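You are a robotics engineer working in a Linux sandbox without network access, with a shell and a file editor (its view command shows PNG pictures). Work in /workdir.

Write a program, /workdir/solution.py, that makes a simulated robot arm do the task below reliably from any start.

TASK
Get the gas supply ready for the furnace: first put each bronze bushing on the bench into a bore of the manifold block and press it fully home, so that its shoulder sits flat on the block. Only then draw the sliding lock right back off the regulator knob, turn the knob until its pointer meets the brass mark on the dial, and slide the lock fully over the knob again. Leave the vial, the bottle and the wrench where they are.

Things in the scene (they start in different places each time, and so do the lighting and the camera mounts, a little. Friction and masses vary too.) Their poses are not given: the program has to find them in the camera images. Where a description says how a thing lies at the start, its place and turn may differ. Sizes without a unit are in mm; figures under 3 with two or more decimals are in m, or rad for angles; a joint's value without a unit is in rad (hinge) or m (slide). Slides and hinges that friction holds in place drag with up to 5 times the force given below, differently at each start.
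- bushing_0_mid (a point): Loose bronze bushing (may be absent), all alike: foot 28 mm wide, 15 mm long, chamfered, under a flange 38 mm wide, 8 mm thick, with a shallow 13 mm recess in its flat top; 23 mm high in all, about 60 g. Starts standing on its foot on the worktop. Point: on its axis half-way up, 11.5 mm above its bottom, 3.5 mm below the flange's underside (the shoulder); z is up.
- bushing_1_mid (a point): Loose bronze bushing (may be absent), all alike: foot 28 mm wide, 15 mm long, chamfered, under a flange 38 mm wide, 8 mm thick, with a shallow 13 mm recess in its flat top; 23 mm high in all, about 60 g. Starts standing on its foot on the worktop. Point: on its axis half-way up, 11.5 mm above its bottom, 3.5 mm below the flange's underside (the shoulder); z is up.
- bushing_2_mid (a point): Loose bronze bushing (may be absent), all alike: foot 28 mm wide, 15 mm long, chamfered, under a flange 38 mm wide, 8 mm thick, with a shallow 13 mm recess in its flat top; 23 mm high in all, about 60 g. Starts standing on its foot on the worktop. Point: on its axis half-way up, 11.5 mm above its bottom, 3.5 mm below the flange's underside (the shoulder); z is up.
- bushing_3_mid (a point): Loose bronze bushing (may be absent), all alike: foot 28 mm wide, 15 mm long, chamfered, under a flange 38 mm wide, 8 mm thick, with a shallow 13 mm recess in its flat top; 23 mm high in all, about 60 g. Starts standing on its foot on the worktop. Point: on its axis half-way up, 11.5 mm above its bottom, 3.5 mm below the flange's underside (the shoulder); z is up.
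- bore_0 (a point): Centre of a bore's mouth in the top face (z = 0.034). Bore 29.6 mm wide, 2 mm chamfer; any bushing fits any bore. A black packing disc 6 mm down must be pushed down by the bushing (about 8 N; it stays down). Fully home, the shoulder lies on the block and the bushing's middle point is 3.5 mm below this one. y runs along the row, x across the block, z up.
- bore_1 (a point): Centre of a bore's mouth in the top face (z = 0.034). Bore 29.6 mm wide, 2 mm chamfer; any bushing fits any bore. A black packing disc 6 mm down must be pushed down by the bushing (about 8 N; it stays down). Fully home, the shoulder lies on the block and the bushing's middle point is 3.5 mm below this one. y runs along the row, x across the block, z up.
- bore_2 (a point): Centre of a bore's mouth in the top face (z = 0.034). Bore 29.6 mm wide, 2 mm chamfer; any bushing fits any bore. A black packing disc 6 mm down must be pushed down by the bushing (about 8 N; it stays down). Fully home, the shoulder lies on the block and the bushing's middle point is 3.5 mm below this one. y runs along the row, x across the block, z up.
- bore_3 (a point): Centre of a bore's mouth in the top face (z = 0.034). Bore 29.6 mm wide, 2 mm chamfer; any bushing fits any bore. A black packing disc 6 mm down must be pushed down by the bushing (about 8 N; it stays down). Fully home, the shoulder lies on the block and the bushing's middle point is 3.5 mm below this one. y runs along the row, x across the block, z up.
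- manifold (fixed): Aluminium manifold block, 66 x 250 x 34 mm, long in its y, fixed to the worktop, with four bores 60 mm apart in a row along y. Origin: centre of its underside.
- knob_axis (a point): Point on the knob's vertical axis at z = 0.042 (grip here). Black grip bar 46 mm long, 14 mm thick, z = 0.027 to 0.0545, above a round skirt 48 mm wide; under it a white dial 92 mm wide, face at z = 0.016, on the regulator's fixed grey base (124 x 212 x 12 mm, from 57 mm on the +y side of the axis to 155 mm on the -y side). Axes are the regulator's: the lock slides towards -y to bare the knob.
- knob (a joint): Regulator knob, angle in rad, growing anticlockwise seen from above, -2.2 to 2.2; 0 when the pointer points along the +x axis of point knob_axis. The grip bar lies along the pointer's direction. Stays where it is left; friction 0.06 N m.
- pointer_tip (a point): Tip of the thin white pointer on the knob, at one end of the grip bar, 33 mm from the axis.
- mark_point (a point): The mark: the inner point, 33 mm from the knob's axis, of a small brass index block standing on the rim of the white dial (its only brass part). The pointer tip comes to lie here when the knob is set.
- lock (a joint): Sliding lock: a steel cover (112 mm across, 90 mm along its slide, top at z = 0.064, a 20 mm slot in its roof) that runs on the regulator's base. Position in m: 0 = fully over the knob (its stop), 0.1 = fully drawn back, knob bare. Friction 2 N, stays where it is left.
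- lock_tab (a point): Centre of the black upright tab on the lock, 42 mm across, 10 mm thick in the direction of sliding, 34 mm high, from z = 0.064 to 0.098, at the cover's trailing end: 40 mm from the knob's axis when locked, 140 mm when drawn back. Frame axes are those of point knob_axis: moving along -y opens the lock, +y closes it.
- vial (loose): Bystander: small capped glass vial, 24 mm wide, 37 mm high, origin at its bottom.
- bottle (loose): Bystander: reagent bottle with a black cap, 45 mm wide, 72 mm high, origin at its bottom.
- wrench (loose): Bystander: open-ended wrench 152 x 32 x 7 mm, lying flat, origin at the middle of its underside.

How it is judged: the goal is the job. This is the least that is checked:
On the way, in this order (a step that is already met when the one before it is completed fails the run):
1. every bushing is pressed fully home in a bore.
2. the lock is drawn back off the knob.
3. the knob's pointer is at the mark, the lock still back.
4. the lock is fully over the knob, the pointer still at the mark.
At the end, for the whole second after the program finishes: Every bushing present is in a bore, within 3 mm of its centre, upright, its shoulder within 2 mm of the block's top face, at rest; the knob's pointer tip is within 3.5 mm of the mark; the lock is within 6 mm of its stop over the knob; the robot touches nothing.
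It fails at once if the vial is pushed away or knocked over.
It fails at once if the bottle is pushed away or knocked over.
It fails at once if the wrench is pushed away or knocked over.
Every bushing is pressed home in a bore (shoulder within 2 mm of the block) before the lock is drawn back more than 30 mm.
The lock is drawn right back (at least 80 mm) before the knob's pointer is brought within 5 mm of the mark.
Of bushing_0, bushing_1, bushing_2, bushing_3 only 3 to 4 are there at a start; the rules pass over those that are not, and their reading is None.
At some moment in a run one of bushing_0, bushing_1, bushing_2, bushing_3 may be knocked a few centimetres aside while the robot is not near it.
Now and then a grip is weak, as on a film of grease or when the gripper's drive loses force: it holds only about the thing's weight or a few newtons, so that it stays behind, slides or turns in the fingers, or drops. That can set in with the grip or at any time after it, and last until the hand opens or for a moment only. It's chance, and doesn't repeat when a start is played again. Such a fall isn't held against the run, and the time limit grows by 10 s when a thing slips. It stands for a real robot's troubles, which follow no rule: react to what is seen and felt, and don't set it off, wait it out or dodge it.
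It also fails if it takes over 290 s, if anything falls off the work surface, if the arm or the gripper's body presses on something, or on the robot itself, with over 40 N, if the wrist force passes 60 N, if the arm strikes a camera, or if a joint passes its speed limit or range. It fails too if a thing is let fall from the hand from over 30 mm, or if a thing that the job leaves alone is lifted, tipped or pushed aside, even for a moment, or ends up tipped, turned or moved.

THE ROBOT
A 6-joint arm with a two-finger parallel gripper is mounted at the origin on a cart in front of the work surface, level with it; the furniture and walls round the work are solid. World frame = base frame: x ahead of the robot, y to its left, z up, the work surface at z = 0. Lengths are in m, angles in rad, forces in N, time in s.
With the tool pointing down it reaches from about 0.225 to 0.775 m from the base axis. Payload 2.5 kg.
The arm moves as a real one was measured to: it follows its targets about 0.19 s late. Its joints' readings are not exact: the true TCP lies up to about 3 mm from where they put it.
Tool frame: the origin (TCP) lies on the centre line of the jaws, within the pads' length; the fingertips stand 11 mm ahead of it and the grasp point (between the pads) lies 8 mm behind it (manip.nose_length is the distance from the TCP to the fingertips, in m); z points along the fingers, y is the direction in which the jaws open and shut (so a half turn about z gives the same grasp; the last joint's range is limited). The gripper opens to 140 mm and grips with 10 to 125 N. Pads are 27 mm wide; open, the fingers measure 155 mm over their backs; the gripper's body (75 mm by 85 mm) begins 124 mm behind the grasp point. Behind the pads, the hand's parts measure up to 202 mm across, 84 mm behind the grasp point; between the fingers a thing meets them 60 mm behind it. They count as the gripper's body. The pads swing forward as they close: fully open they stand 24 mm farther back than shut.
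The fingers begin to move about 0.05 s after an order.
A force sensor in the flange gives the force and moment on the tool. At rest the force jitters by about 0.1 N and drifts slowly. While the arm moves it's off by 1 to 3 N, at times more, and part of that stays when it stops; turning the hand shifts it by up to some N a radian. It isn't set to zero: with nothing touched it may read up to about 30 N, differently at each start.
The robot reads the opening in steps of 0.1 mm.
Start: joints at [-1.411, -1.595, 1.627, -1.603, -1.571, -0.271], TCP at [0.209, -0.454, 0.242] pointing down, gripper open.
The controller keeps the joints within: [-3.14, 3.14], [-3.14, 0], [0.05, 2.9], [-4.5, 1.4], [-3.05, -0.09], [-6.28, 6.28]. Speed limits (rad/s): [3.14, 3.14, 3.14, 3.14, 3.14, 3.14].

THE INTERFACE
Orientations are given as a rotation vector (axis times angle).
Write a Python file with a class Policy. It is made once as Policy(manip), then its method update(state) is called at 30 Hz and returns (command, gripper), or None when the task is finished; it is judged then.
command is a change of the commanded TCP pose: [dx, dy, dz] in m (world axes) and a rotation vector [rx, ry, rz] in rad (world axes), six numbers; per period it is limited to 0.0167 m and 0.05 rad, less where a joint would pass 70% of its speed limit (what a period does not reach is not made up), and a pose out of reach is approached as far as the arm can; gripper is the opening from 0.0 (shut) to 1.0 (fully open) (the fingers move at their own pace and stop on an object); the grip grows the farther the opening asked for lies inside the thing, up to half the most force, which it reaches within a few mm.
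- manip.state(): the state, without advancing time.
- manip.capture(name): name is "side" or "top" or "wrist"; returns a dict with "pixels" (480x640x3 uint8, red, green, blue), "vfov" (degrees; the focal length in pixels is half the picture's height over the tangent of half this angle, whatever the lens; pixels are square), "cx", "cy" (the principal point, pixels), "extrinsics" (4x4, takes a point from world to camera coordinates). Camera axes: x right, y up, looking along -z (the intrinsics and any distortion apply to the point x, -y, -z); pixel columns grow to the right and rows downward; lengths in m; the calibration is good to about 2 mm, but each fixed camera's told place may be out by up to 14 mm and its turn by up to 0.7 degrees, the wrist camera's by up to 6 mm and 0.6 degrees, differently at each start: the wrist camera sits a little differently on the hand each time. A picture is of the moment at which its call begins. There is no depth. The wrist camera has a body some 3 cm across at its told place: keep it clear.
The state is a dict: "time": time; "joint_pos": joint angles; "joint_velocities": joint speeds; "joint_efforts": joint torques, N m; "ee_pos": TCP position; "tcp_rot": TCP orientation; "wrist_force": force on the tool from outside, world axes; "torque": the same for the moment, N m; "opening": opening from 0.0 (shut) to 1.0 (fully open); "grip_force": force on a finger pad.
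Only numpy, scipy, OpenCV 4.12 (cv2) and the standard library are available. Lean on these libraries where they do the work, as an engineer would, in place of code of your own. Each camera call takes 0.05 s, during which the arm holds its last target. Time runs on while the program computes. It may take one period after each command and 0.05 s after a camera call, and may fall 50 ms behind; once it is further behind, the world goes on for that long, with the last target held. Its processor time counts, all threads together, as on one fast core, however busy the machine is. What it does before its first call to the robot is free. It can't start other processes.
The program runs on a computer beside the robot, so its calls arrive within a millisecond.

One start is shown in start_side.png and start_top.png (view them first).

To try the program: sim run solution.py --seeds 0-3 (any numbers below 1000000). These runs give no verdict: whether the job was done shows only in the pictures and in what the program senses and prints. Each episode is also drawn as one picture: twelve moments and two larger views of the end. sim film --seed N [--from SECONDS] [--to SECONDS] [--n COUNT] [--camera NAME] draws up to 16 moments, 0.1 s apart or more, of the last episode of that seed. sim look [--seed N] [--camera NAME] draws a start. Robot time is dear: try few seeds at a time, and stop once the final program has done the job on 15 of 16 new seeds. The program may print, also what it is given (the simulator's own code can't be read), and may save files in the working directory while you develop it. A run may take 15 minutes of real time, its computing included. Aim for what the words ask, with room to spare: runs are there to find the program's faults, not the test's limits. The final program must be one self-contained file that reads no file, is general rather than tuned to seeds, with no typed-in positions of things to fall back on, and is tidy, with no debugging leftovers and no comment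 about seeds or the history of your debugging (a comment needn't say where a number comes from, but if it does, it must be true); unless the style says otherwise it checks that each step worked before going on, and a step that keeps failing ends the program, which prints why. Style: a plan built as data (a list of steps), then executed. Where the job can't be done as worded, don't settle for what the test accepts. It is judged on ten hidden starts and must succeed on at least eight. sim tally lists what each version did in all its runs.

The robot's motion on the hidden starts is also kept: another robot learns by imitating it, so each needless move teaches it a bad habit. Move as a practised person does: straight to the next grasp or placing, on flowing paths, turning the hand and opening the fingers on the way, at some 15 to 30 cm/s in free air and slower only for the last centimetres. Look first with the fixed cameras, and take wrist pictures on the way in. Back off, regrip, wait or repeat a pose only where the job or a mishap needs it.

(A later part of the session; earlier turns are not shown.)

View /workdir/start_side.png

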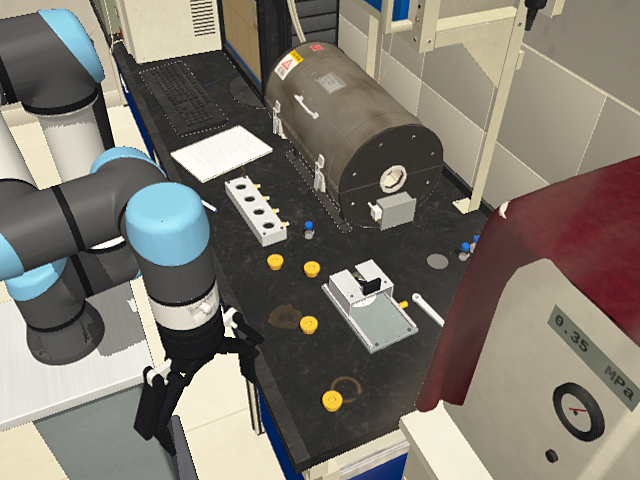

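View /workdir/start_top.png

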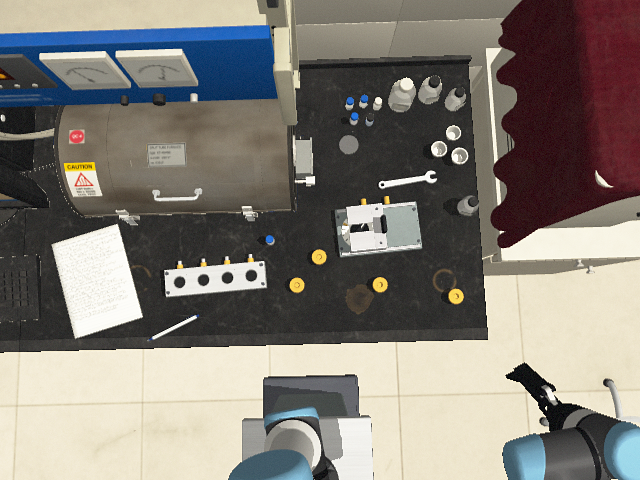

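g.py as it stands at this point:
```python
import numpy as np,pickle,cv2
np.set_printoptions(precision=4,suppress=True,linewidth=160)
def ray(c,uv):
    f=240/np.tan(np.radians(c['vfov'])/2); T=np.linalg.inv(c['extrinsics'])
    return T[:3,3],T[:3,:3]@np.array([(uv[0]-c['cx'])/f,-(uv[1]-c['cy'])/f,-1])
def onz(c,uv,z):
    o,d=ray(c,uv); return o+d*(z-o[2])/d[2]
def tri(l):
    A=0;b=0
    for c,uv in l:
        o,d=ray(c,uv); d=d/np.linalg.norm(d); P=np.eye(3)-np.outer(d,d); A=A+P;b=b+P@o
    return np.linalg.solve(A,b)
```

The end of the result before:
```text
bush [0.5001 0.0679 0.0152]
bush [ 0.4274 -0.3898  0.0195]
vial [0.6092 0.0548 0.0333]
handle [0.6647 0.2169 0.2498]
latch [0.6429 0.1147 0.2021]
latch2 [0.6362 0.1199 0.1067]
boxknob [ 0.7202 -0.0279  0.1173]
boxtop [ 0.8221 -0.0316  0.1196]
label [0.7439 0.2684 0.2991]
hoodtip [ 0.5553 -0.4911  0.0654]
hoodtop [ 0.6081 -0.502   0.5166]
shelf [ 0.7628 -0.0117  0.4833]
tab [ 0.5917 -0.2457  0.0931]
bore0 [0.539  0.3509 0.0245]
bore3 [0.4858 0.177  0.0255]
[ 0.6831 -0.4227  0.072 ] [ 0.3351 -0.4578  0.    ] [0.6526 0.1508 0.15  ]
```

```bash
cd /workdir; mkdir -p L; for i in 0 1 2 3 4 5; do cp pics/look_$((i+1)).png L/t$i.png; done; for s in $(seq 6 47); do p=$(sim look --seed $s --camera top | awk '{print $2}'); cp $p L/t$s.png; done; python3 -c "
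import cv2,numpy as np
I=[cv2.imread(f'L/t{i}.png')[130:350,120:500] for i in range(48)]
for k in range(2):
  cv2.imwrite(f'm{k}.png',np.vstack([np.hstack(I[24*k+4*r:24*k+4*r+4]) for r in range(6)]))"
```

View /workdir/m0.png

View /workdir/m1.png

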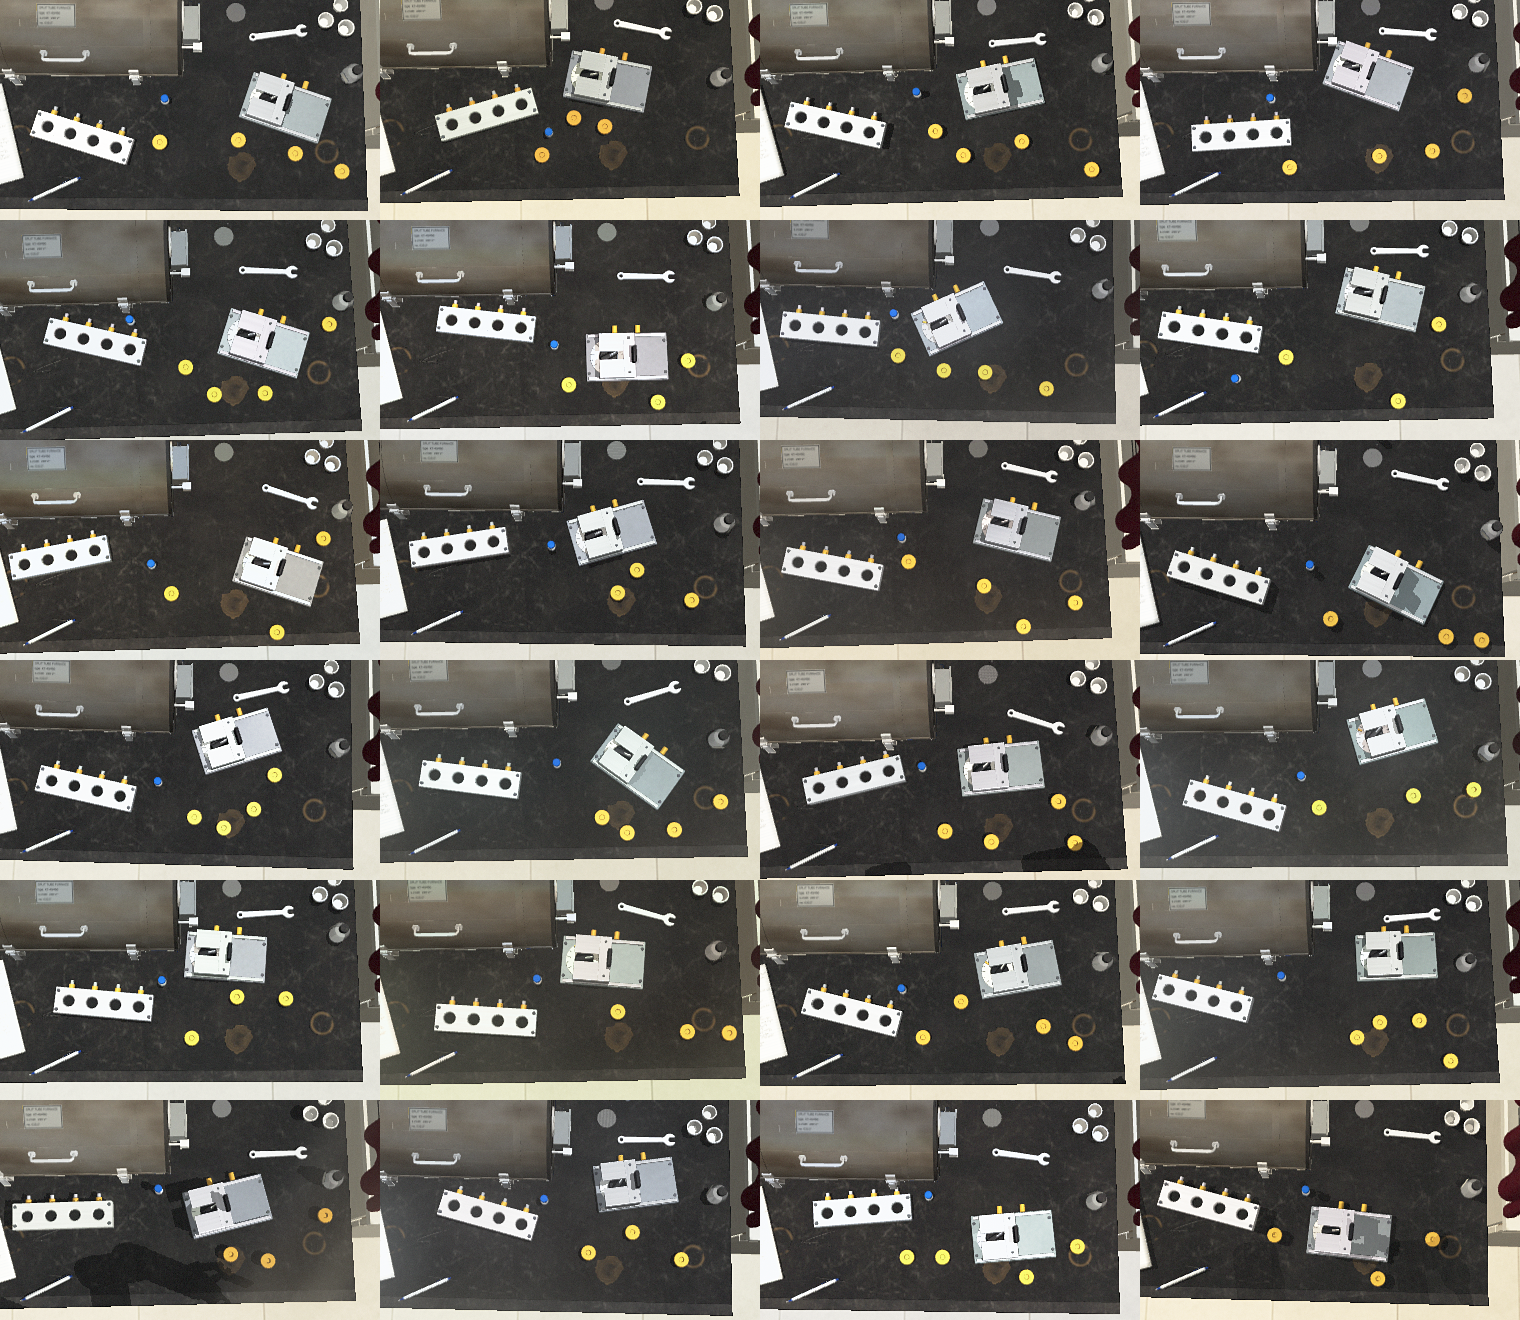

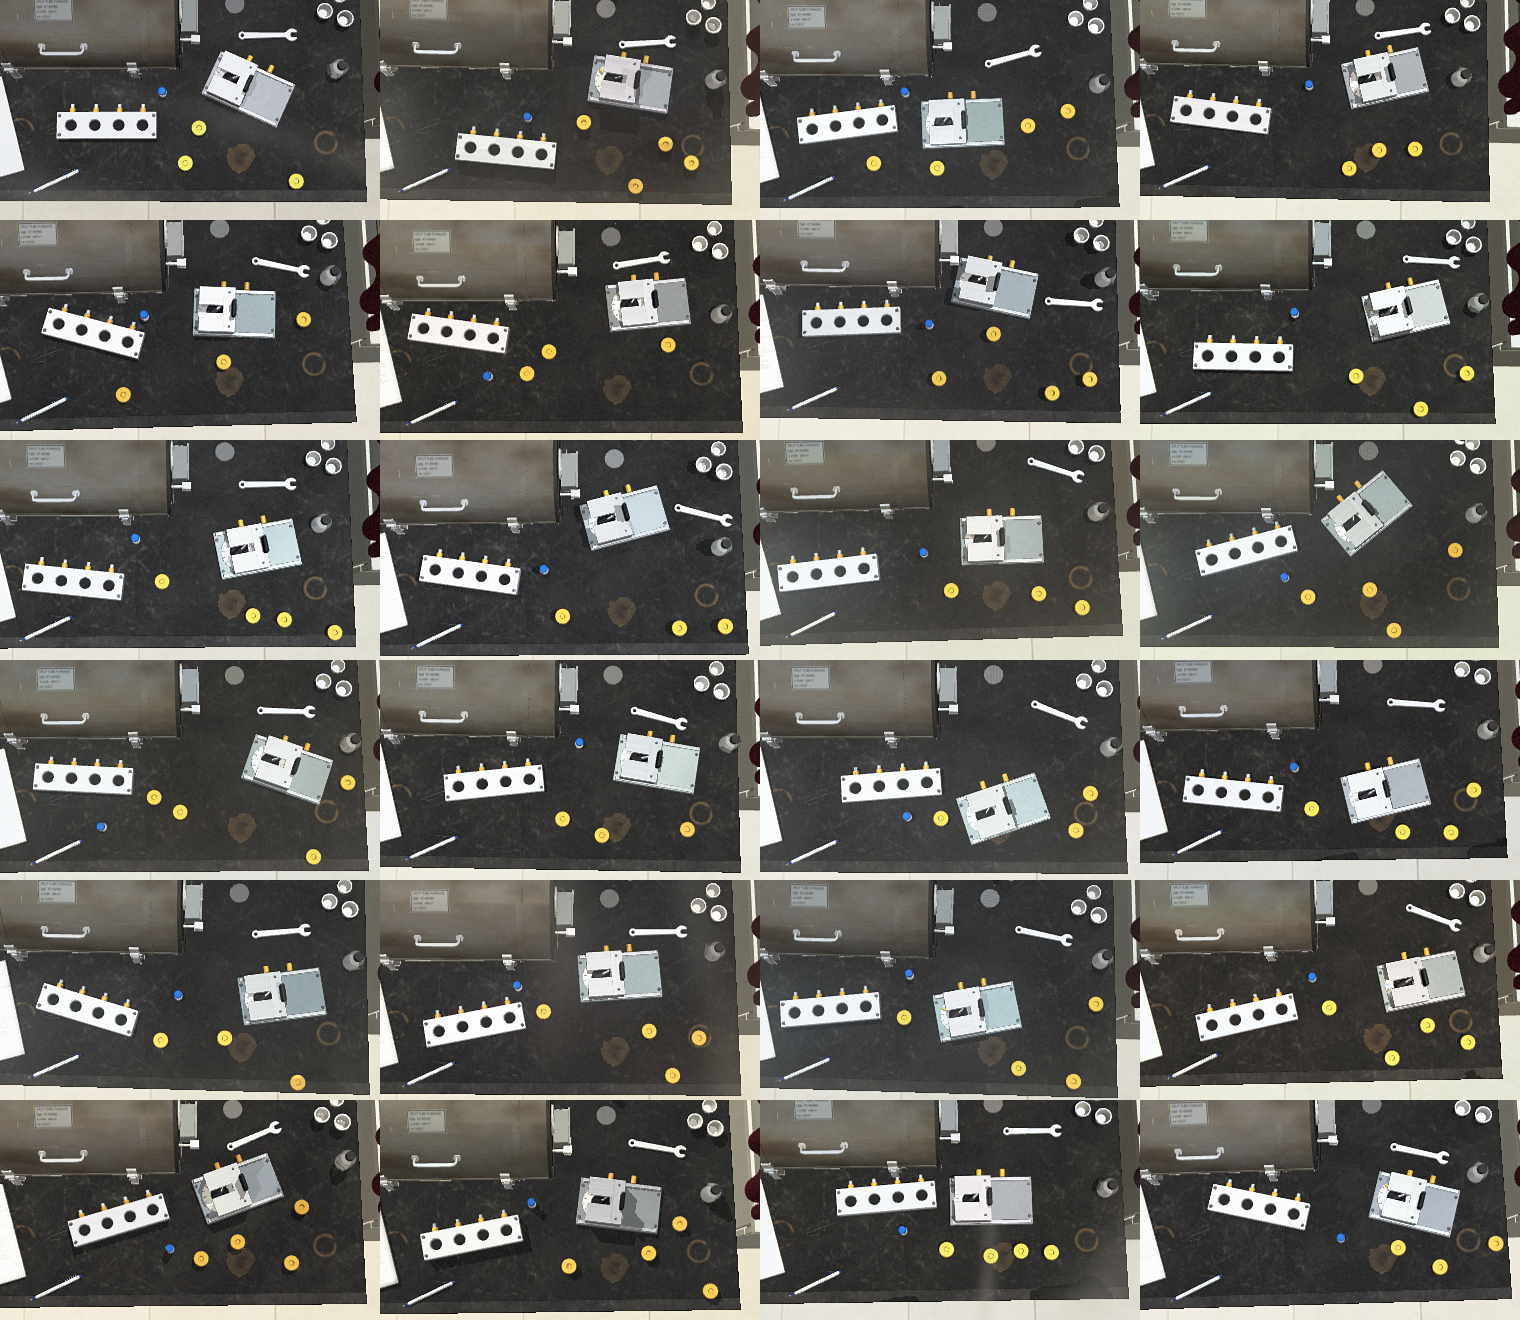

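```bash
cd /workdir; cat > base.py <<'E'
import numpy as np, pickle, cv2
from scipy.spatial.transform import Rotation as Rot
def onz(c,uv,z):
    f=240/np.tan(np.radians(c['vfov'])/2); T=np.linalg.inv(c['extrinsics'])
    o,d=T[:3,3],T[:3,:3]@np.array([(uv[0]-c['cx'])/f,-(uv[1]-c['cy'])/f,-1]); return o+d*(z-o[2])/d[2]
class Base:
    def __init__(s,m):
        s.m=m; s.st=m.state(); s.p=np.array(s.st['ee_pos']); R=Rot.from_rotvec(s.st['tcp_rot']).as_matrix()
        s.yaw=np.arctan2(R[1,0],R[0,0]); s.g=1.; s.log=[]; s.pics=[]; s.gen=s.main()
    def update(s,st):
        s.st=st; s.log.append((st,s.p.copy(),s.yaw,s.g))
        try: return next(s.gen)
        except StopIteration:
            pickle.dump((s.log,s.pics),open(s.out,'wb')); return None
    def cap(s,n='wrist',tag=''):
        st=s.m.state(); c=s.m.capture(n); c['st']=st; c['tag']=tag; c['name']=n; s.pics.append(c); return c
    def to(s,p,yaw):
        c=np.r_[p-s.p,0,0,yaw-s.yaw]; s.p=np.array(p,float); s.yaw=yaw; return c,s.g
    def wait(s,n):
        for i in range(n): yield s.to(s.p,s.yaw)
    def go(s,p,yaw=None,v=.2,every=0):
        p=np.array(p,float); yaw=s.yaw if yaw is None else yaw; p0=s.p.copy(); y0=s.yaw
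        n=int(30*max(np.linalg.norm(p-p0)/v*1.57,abs(yaw-y0)/1.3*1.57,.4))+1
        for i in range(1,n+1):
            u=.5-.5*np.cos(np.pi*i/n)
            if every and i%every==0: s.cap(tag='mv')
            yield s.to(p0+u*(p-p0),y0+u*(yaw-y0))
    def look(s,p,yaw=None,tag='',every=0):
        yield from s.go(p,yaw,every=every); yield from s.wait(14); return s.cap(tag=tag)
E
cat base.py > p1.py; cat >> p1.py <<'E'
class Policy(Base):
    out='d/p1.pkl'
    def main(s):
        top=s.cap('top'); s.cap('side'); P=-np.pi
        b=onz(top,(308,294),.023); m=onz(top,(227,233),.034); k=onz(top,(352,266),.06); print(b,m,k)
        s.g=.4
        yield from s.look([b[0],b[1],.14],P,'b',every=15)
        yield from s.look([b[0],b[1],.14],P+.9,'b')
        yield from s.look([b[0],b[1],.07],P,'b')
        yield from s.look([.50,m[1]-.08,.12],P,'m',every=10)
        yield from s.look([.52,m[1]+.05,.09],P,'m')
        yield from s.look([.45,m[1],.30],P,'f')
        yield from s.look([.5,m[1]-.2,.30],P,'f')
        s.cap('top');s.cap('side')
        yield from s.look([k[0],k[1],.20],P,'k')
        yield from s.look([k[0],k[1]-.04,.13],P,'k')
        s.g=0
        yield from s.look([.42,.12,.13],P,'shut')
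        yield from s.look([.42,.12,.022],P,'shut')
        f0=s.st['wrist_force'][2]
        while s.st['wrist_force'][2]-f0<12 and s.p[2]>0: yield s.to(s.p-[0,0,.0001],s.yaw)
        yield from s.wait(20)
        yield from s.go([.42,.12,.05])
E
sim run p1.py --seeds 5; python3 -c "
from g import *
log,pics=pickle.load(open('d/p1.pkl','rb'))
W=[p for p in pics if p['name']=='wrist']; print([(i,p['tag']) for i,p in enumerate(pics)])
I=[p['pixels'][...,::-1] for p in pics[2:]]
while len(I)%3: I.append(I[0]*0)
R=[np.hstack(I[i:i+3]) for i in range(0,len(I),3)]
cv2.imwrite('m0.png',np.vstack(R[:4]));cv2.imwrite('m1.png',np.vstack(R[4:]))
for st,p,y,g in log[-130:-10:3]: print(round(st['time'],2),p[2].round(5),st['ee_pos'],st['wrist_force'])
"
```

View /workdir/m0.png

View /workdir/m1.png

```text
seed 5: ran (29.15 s)
  peaks (forces smoothed over 0.04 s; joint_speed as a share of its limit): {'wrist_N': 29.11, 'joint_speed': 0.39}
  printed:
    [ 0.43556375 -0.01913635  0.023     ] [0.59534831 0.18387272 0.034     ] [ 0.50068567 -0.13020727  0.06      ]
seed 5 drawn, picture: /workdir/pics/film_3_5.png
1 run
[(0, ''), (1, ''), (2, 'mv'), (3, 'mv'), (4, 'mv'), (5, 'mv'), (6, 'mv'), (7, 'mv'), (8, 'mv'), (9, 'b'), (10, 'b'), (11, 'b'), (12, 'mv'), (13, 'mv'), (14, 'mv'), (15, 'm'), (16, 'm'), (17, 'f'), (18, 'f'), (19, ''), (20, ''), (21, 'k'), (22, 'k'), (23, 'shut'), (24, 'shut')]
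23.55 0.0212 [0.42   0.12   0.0217] [  4.8582 -12.2289  -1.5212]
23.65 0.0209 [0.42   0.12   0.0214] [  5.0237 -12.5494  -1.5788]
23.75 0.0206 [0.42   0.12   0.0212] [  5.0474 -12.7248  -1.6085]
23.85 0.0203 [0.42   0.12   0.0208] [  5.3269 -12.9032  -1.8364]
23.95 0.02 [0.42   0.12   0.0205] [  4.9465 -12.6398  -1.4998]
24.05 0.0197 [0.42   0.12   0.0202] [  5.08   -12.6186  -1.6426]
24.15 0.0194 [0.42 0.12 0.02] [  4.7952 -12.9458  -1.5995]
24.25 0.0191 [0.42   0.12   0.0196] [  5.1592 -12.4583  -1.5093]
24.35 0.0188 [0.42   0.12   0.0194] [  4.8479 -12.5756  -1.4141]
24.45 0.0185 [0.42  0.12  0.019] [  5.1346 -12.2916  -1.6488]
24.55 0.0182 [0.42   0.12   0.0188] [  5.0546 -12.3703  -1.6766]
24.65 0.0179 [0.42   0.12   0.0185] [  5.1529 -12.3631  -1.724 ]
24.75 0.0176 [0.42   0.12   0.0181] [  5.0877 -12.361   -1.7398]
24.85 0.0173 [0.42   0.12   0.0179] [  5.6135 -12.6079  -1.7907]
24.95 0.017 [0.4199 0.12   0.0175] [  5.4387 -12.2141  -1.6956]
25.05 0.0167 [0.42   0.12   0.0172] [  5.4296 -11.9239  -1.684 ]
25.15 0.0164 [0.42   0.12   0.0169] [  5.4421 -12.534   -1.8183]
25.25 0.0161 [0.42   0.12   0.0166] [  5.3247 -12.6209  -1.7993]
25.35 0.0158 [0.42   0.12   0.0164] [  5.3504 -12.2077  -1.8805]
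25.45 0.0155 [0.42   0.12   0.0161] [  5.2154 -12.1373  -1.5924]
25.55 0.0152 [0.42   0.12   0.0157] [  5.0416 -12.4169  -1.653 ]
25.65 0.0149 [0.42   0.12   0.0155] [  5.1589 -12.146   -1.5997]
25.75 0.0146 [0.42   0.12   0.0152] [  5.0806 -12.0277  -1.4509]
25.85 0.0143 [0.42   0.12   0.0148] [  5.2003 -12.3568  -1.4254]
25.95 0.014 [0.42   0.12   0.0146] [  5.1828 -12.366   -1.434 ]
26.05 0.0137 [0.4199 0.12   0.0142] [  5.2647 -12.2699  -1.5696]
26.15 0.0134 [0.42  0.12  0.014] [  5.2245 -12.2302  -1.3774]
26.25 0.0131 [0.42   0.12   0.0136] [  5.2418 -12.3433  -1.2222]
26.35 0.0128 [0.42   0.12   0.0133] [  5.2913 -12.1242  -1.5249]
26.45 0.0125 [0.42   0.12   0.0131] [  5.6143 -12.3392  -1.7538]
26.55 0.0122 [0.42   0.12   0.0127] [  5.7939 -12.0383  -1.4197]
26.65 0.0119 [0.42   0.12   0.0125] [  4.0818 -12.2174   2.3811]
26.75 0.0116 [0.42   0.12   0.0124] [ -0.9815 -12.1403  12.5649]
26.85 0.0116 [0.4201 0.12   0.0123] [ -4.4418 -12.13    19.9968]
26.95 0.0116 [0.4201 0.12   0.0123] [ -6.2572 -12.2036  23.5509]
27.05 0.0116 [0.42   0.12   0.0123] [ -6.6192 -12.3629  24.2063]
27.15 0.0116 [0.4201 0.12   0.0123] [ -6.7987 -12.1032  24.7869]
27.25 0.0116 [0.4201 0.12   0.0123] [ -7.2715 -12.4397  24.7904]
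27.35 0.0116 [0.42   0.12   0.0123] [ -7.0463 -12.3318  24.9387]
27.45 0.01216 [0.42   0.12   0.0123] [ -7.1321 -12.209   24.9744]
```

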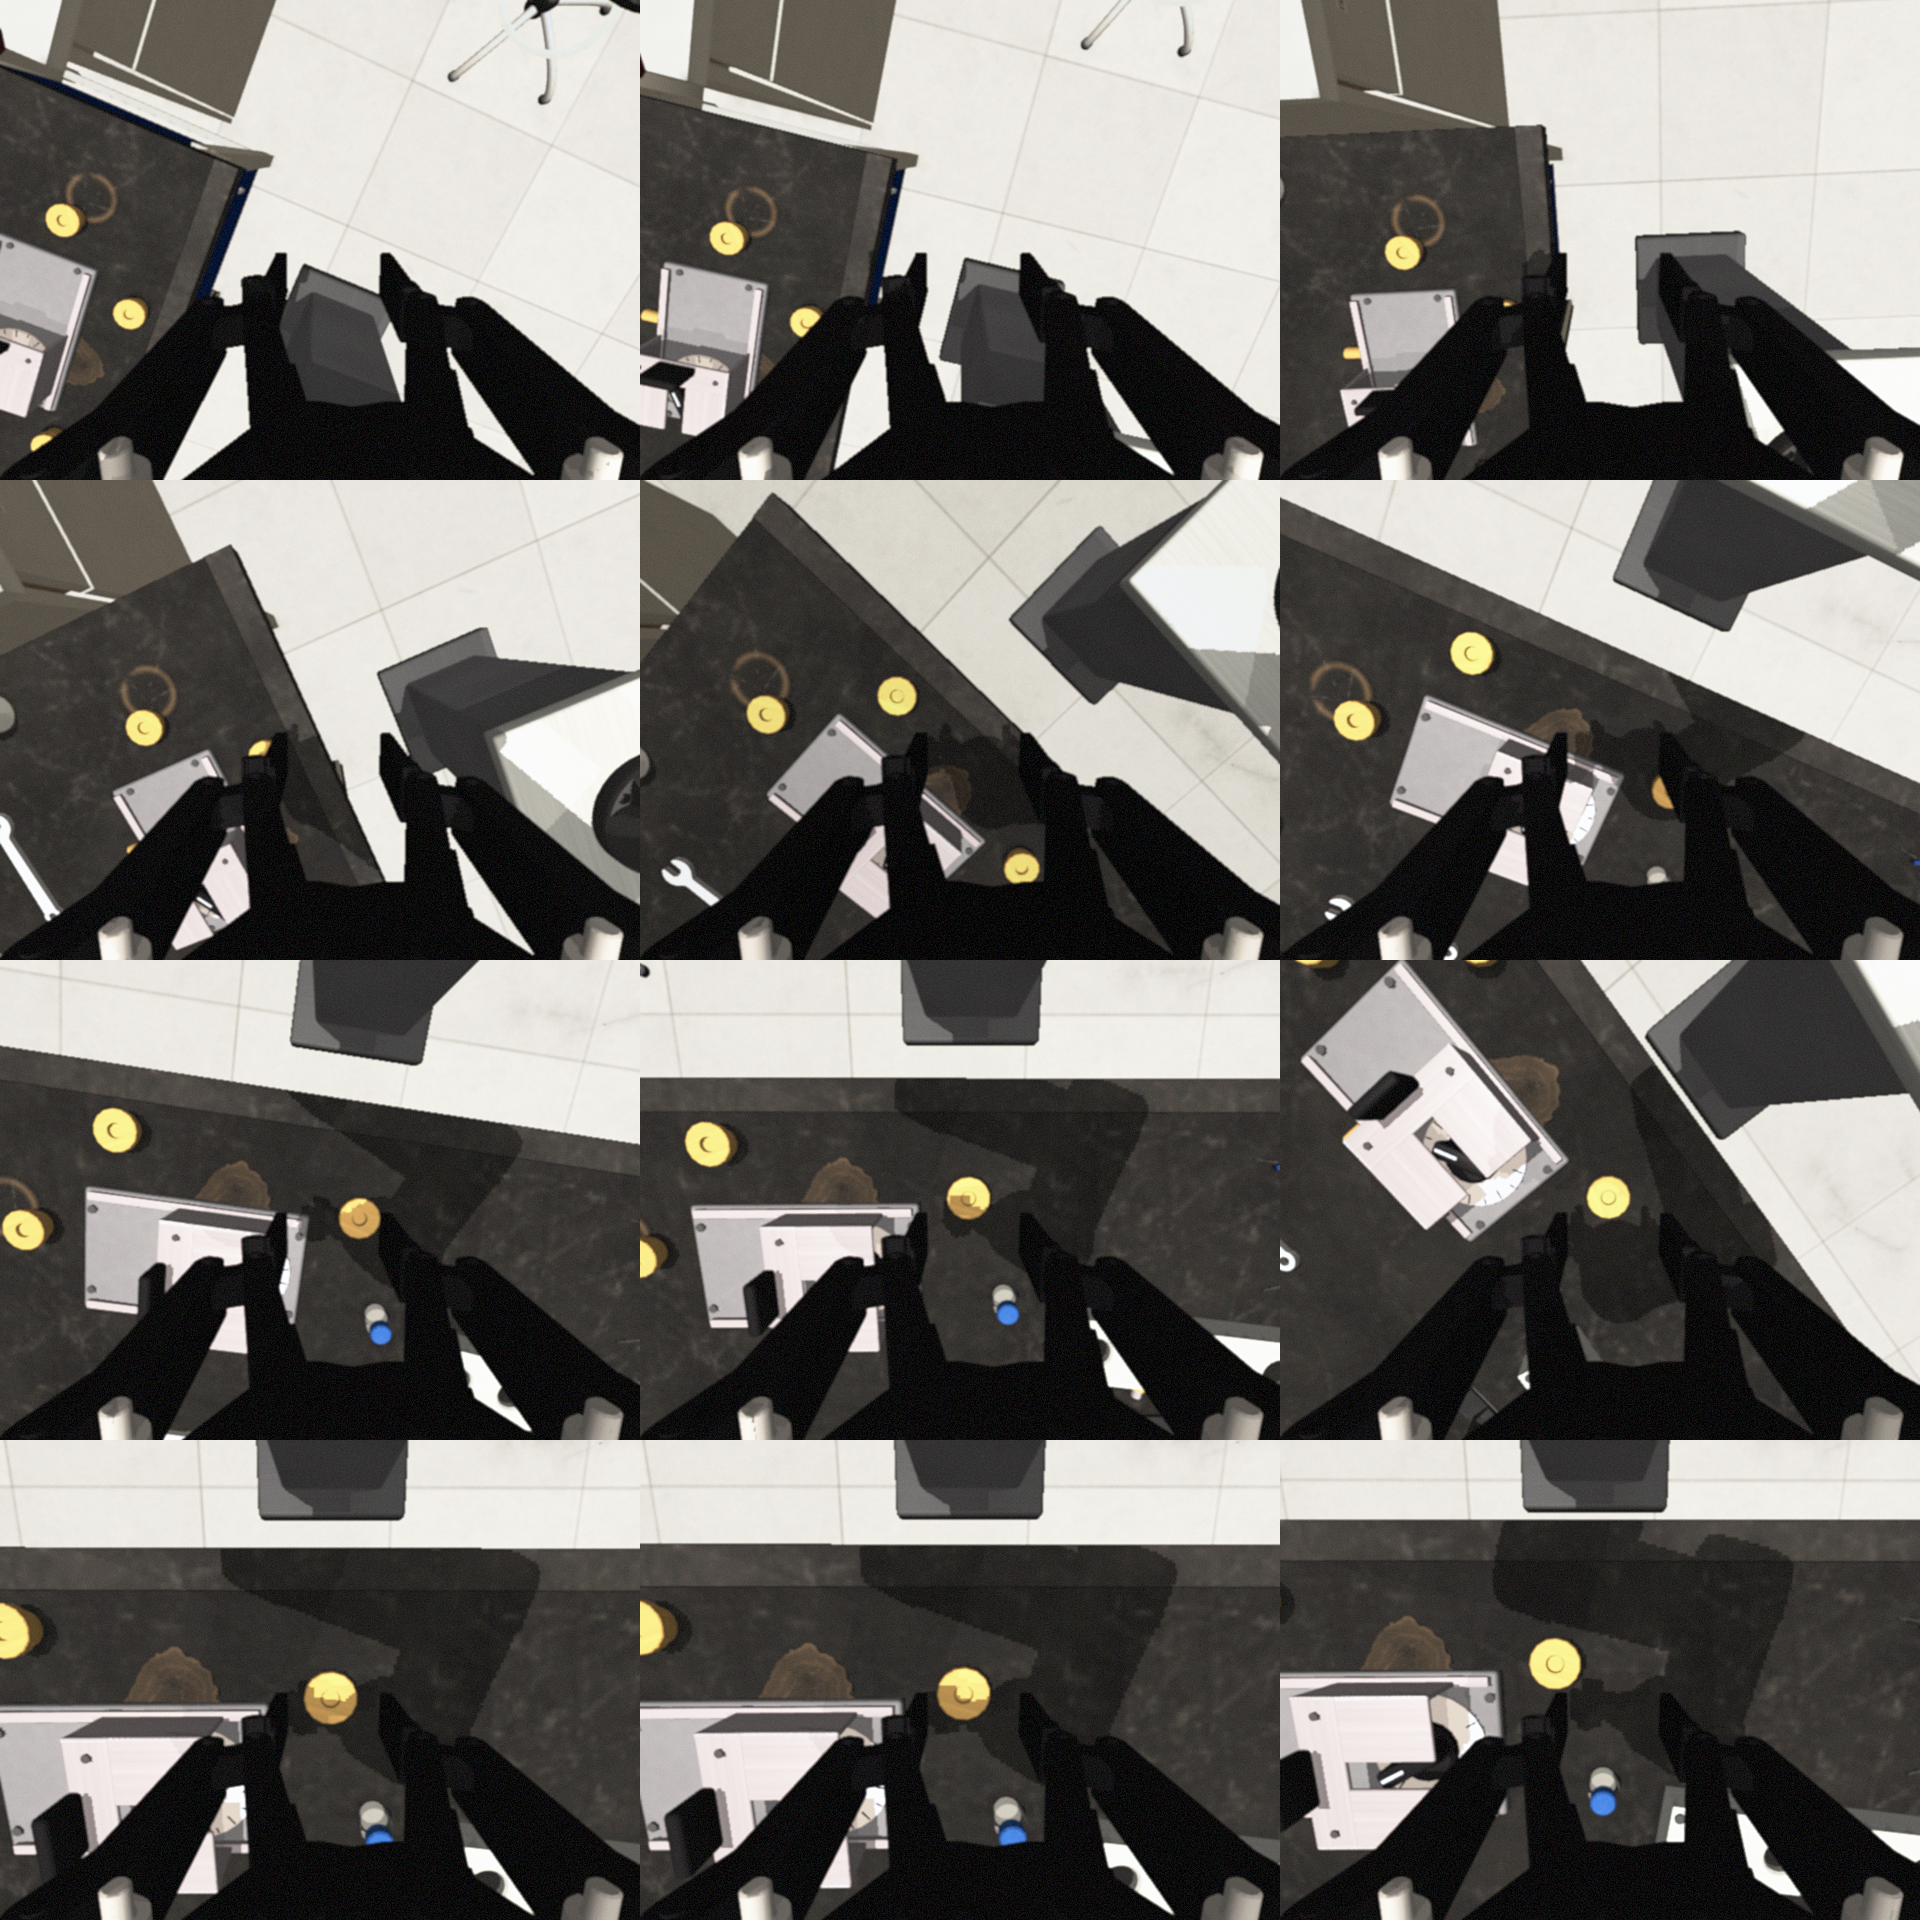

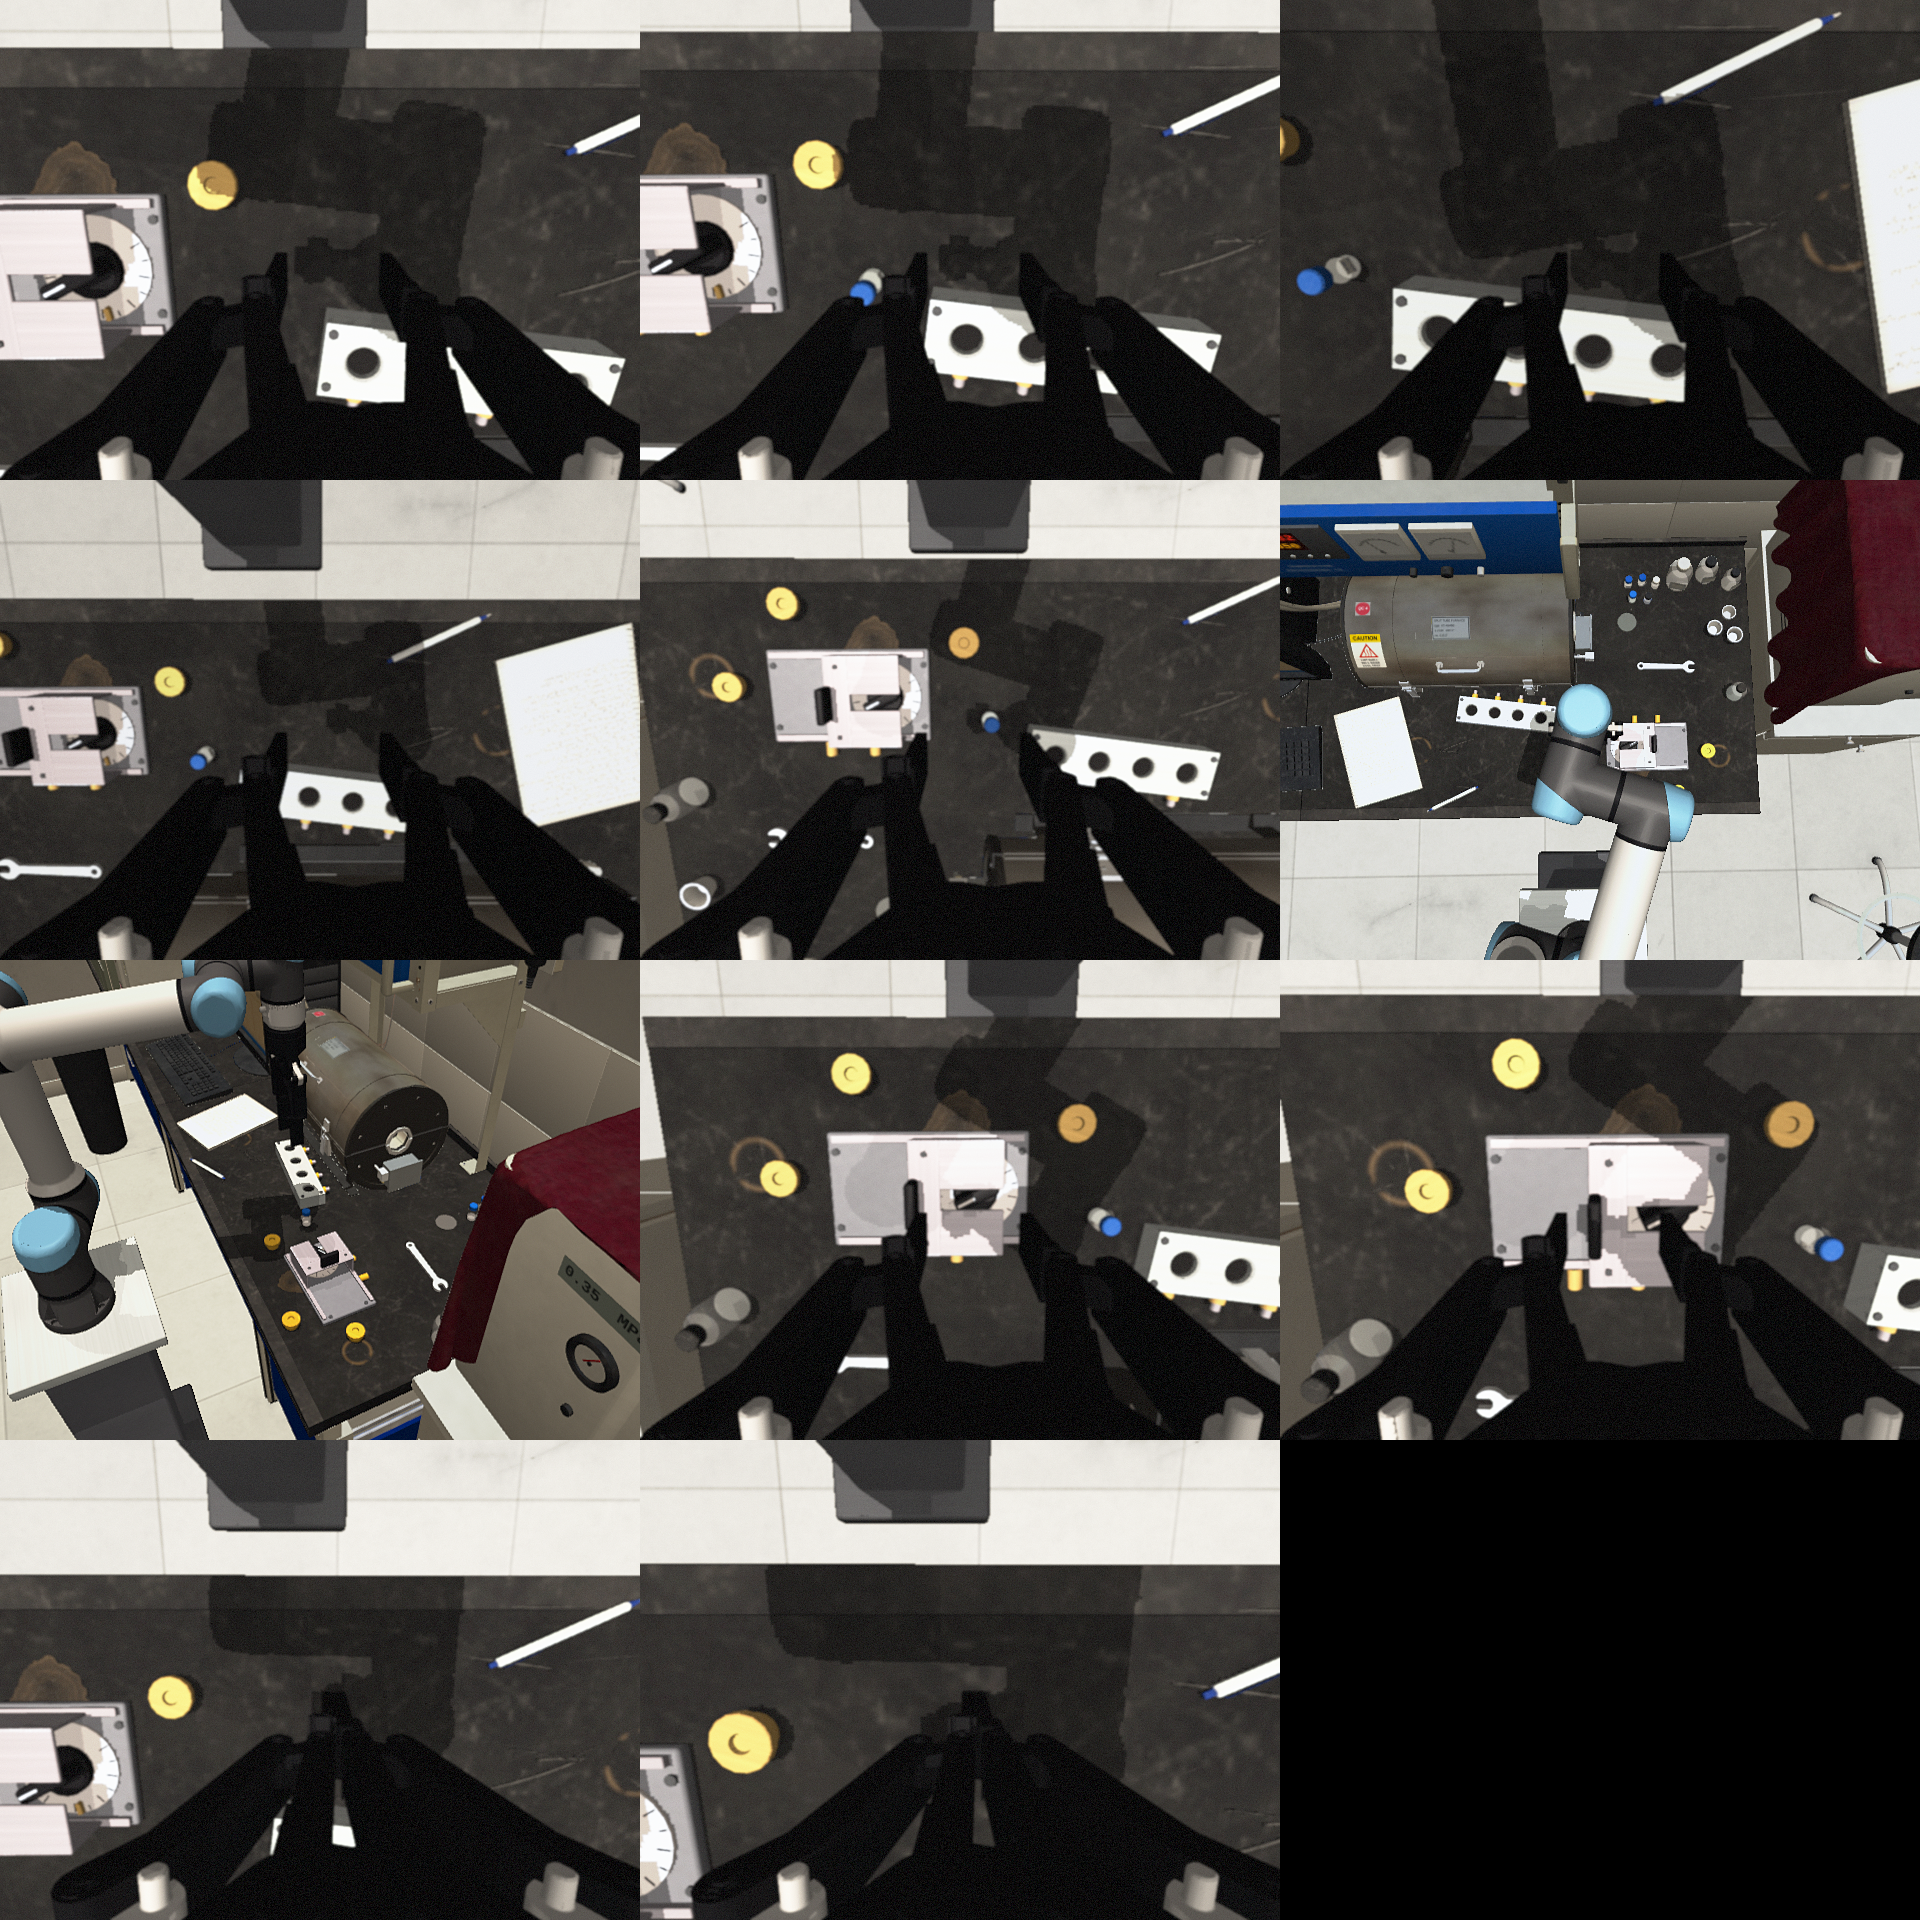

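```bash
cd /workdir; python3 -c "
from g import *
log,pics=pickle.load(open('d/p1.pkl','rb'))
def z(i,x,y,w=100,n=5): return cv2.resize(pics[i]['pixels'][y-w//2:y+w//2,x-w//2:x+w//2,::-1],(500,500),interpolation=cv2.INTER_CUBIC)
cv2.imwrite('m0.png',np.vstack([np.hstack([z(16,320,345),z(14,360,360),z(14,100,275,150)]),np.hstack([z(24,104,302),z(11,330,258),z(22,330,255,150)]),np.hstack([z(0,227,233),z(0,368,266),z(1,380,290,140)])]))
t=np.array([l[0]['time'] for l in log]);P=np.array([l[1] for l in log]);E=np.array([l[0]['ee_pos'] for l in log])
from scipy.optimize import least_squares
from scipy.signal import lfilter
tt=np.arange(0,23,.001)
k=np.searchsorted(t,tt,'right')  # command issued at t[k-1] is logged at k
U=P[np.minimum(k,len(P)-1)]
def sim(x):
    y=U-U[0]
    for T in x[1:]:
        a=np.exp(-.001/T); y=lfilter([1-a],[1,-a],y,axis=0)
    m=t<22
    return (np.stack([np.interp(t[m]-x[0],tt,y[:,i]) for i in range(3)],1)+U[0]-E[m]).ravel()
for x0 in ([.1,.05],[.1,.05,.02]):
  r=least_squares(sim,x0,bounds=(.001,1));print(r.x,np.sqrt(np.mean(r.fun**2)))
for l in log[0:30:2]: print(l[0]['time'],l[0]['opening'])
print(t[:40])
F=np.array([l[0]['wrist_force'] for l in log]); print(F[::25])
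"
```

View /workdir/m0.png

```text
[0.0896 0.1132] 0.0002260783366417059
[0.0518 0.0986 0.0525] 0.00021875200489236257
0.0 1.0002142857142857
0.1667 0.9837142857142857
0.2333 0.8705714285714286
0.3 0.7511428571428571
0.3667 0.6325
0.4333 0.5130714285714285
0.5 0.40778571428571425
0.5667 0.3999285714285714
0.6833 0.3999285714285714
0.75 0.3999285714285714
0.8167 0.3999285714285714
0.8833 0.3999285714285714
0.95 0.3999285714285714
1.0167 0.3999285714285714
1.0833 0.3999285714285714
[0.     0.1333 0.1667 0.2    0.2333 0.2667 0.3    0.3333 0.3667 0.4    0.4333 0.4667 0.5    0.5333 0.5667 0.65   0.6833 0.7167 0.75   0.7833 0.8167 0.85
 0.8833 0.9167 0.95   0.9833 1.0167 1.05   1.0833 1.1167 1.2    1.2333 1.2667 1.3    1.3333 1.3667 1.4    1.4333 1.4667 1.5   ]
[[  1.6843  -9.2354  -1.8496]
 [  1.1979  -9.2107  -1.2414]
 [  3.6001  -9.8991  -1.5056]
 [  5.3078  -9.6707  -2.2214]
 [  5.3741 -11.6607  -2.7299]
 [  5.4354 -12.5841  -1.5216]
 [  5.1345 -11.776   -1.708 ]
 [  4.2775 -10.5209  -1.8678]
 [  4.9494 -11.1527  -1.2111]
 [  5.341  -12.0791  -1.6198]
 [  4.8316 -12.6878  -2.3267]
 [  5.2338 -12.2456  -1.9569]
 [  5.7554 -12.1835  -1.7026]
 [  5.3884 -12.3757  -1.9037]
 [  5.1925 -12.4668  -2.3427]
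 [  5.0416 -11.9123  -1.9262]
 [  5.5626 -11.1328  -1.7921]
 [  5.1889 -11.4734  -2.1603]
 [  4.8912 -11.7762  -1.9918]
 [  5.6903 -11.8414  -2.0647]
 [  5.3399 -11.9088  -2.0138]
 [  5.7919 -12.2924  -2.1809]
 [  5.8244 -12.6605  -1.4953]
 [  5.482  -12.6713  -1.9874]
 [  5.7752 -12.8889  -1.2162]
 [  5.4193 -12.7708  -1.3063]
 [  5.4985 -12.5613  -2.3652]
 [  5.0474 -12.7248  -1.6085]
 [  4.8466 -12.4605  -1.7896]
 [  5.0588 -12.3034  -1.3455]
 [  5.2418 -12.3433  -1.2222]
 [ -6.8655 -12.4719  24.4856]]
```

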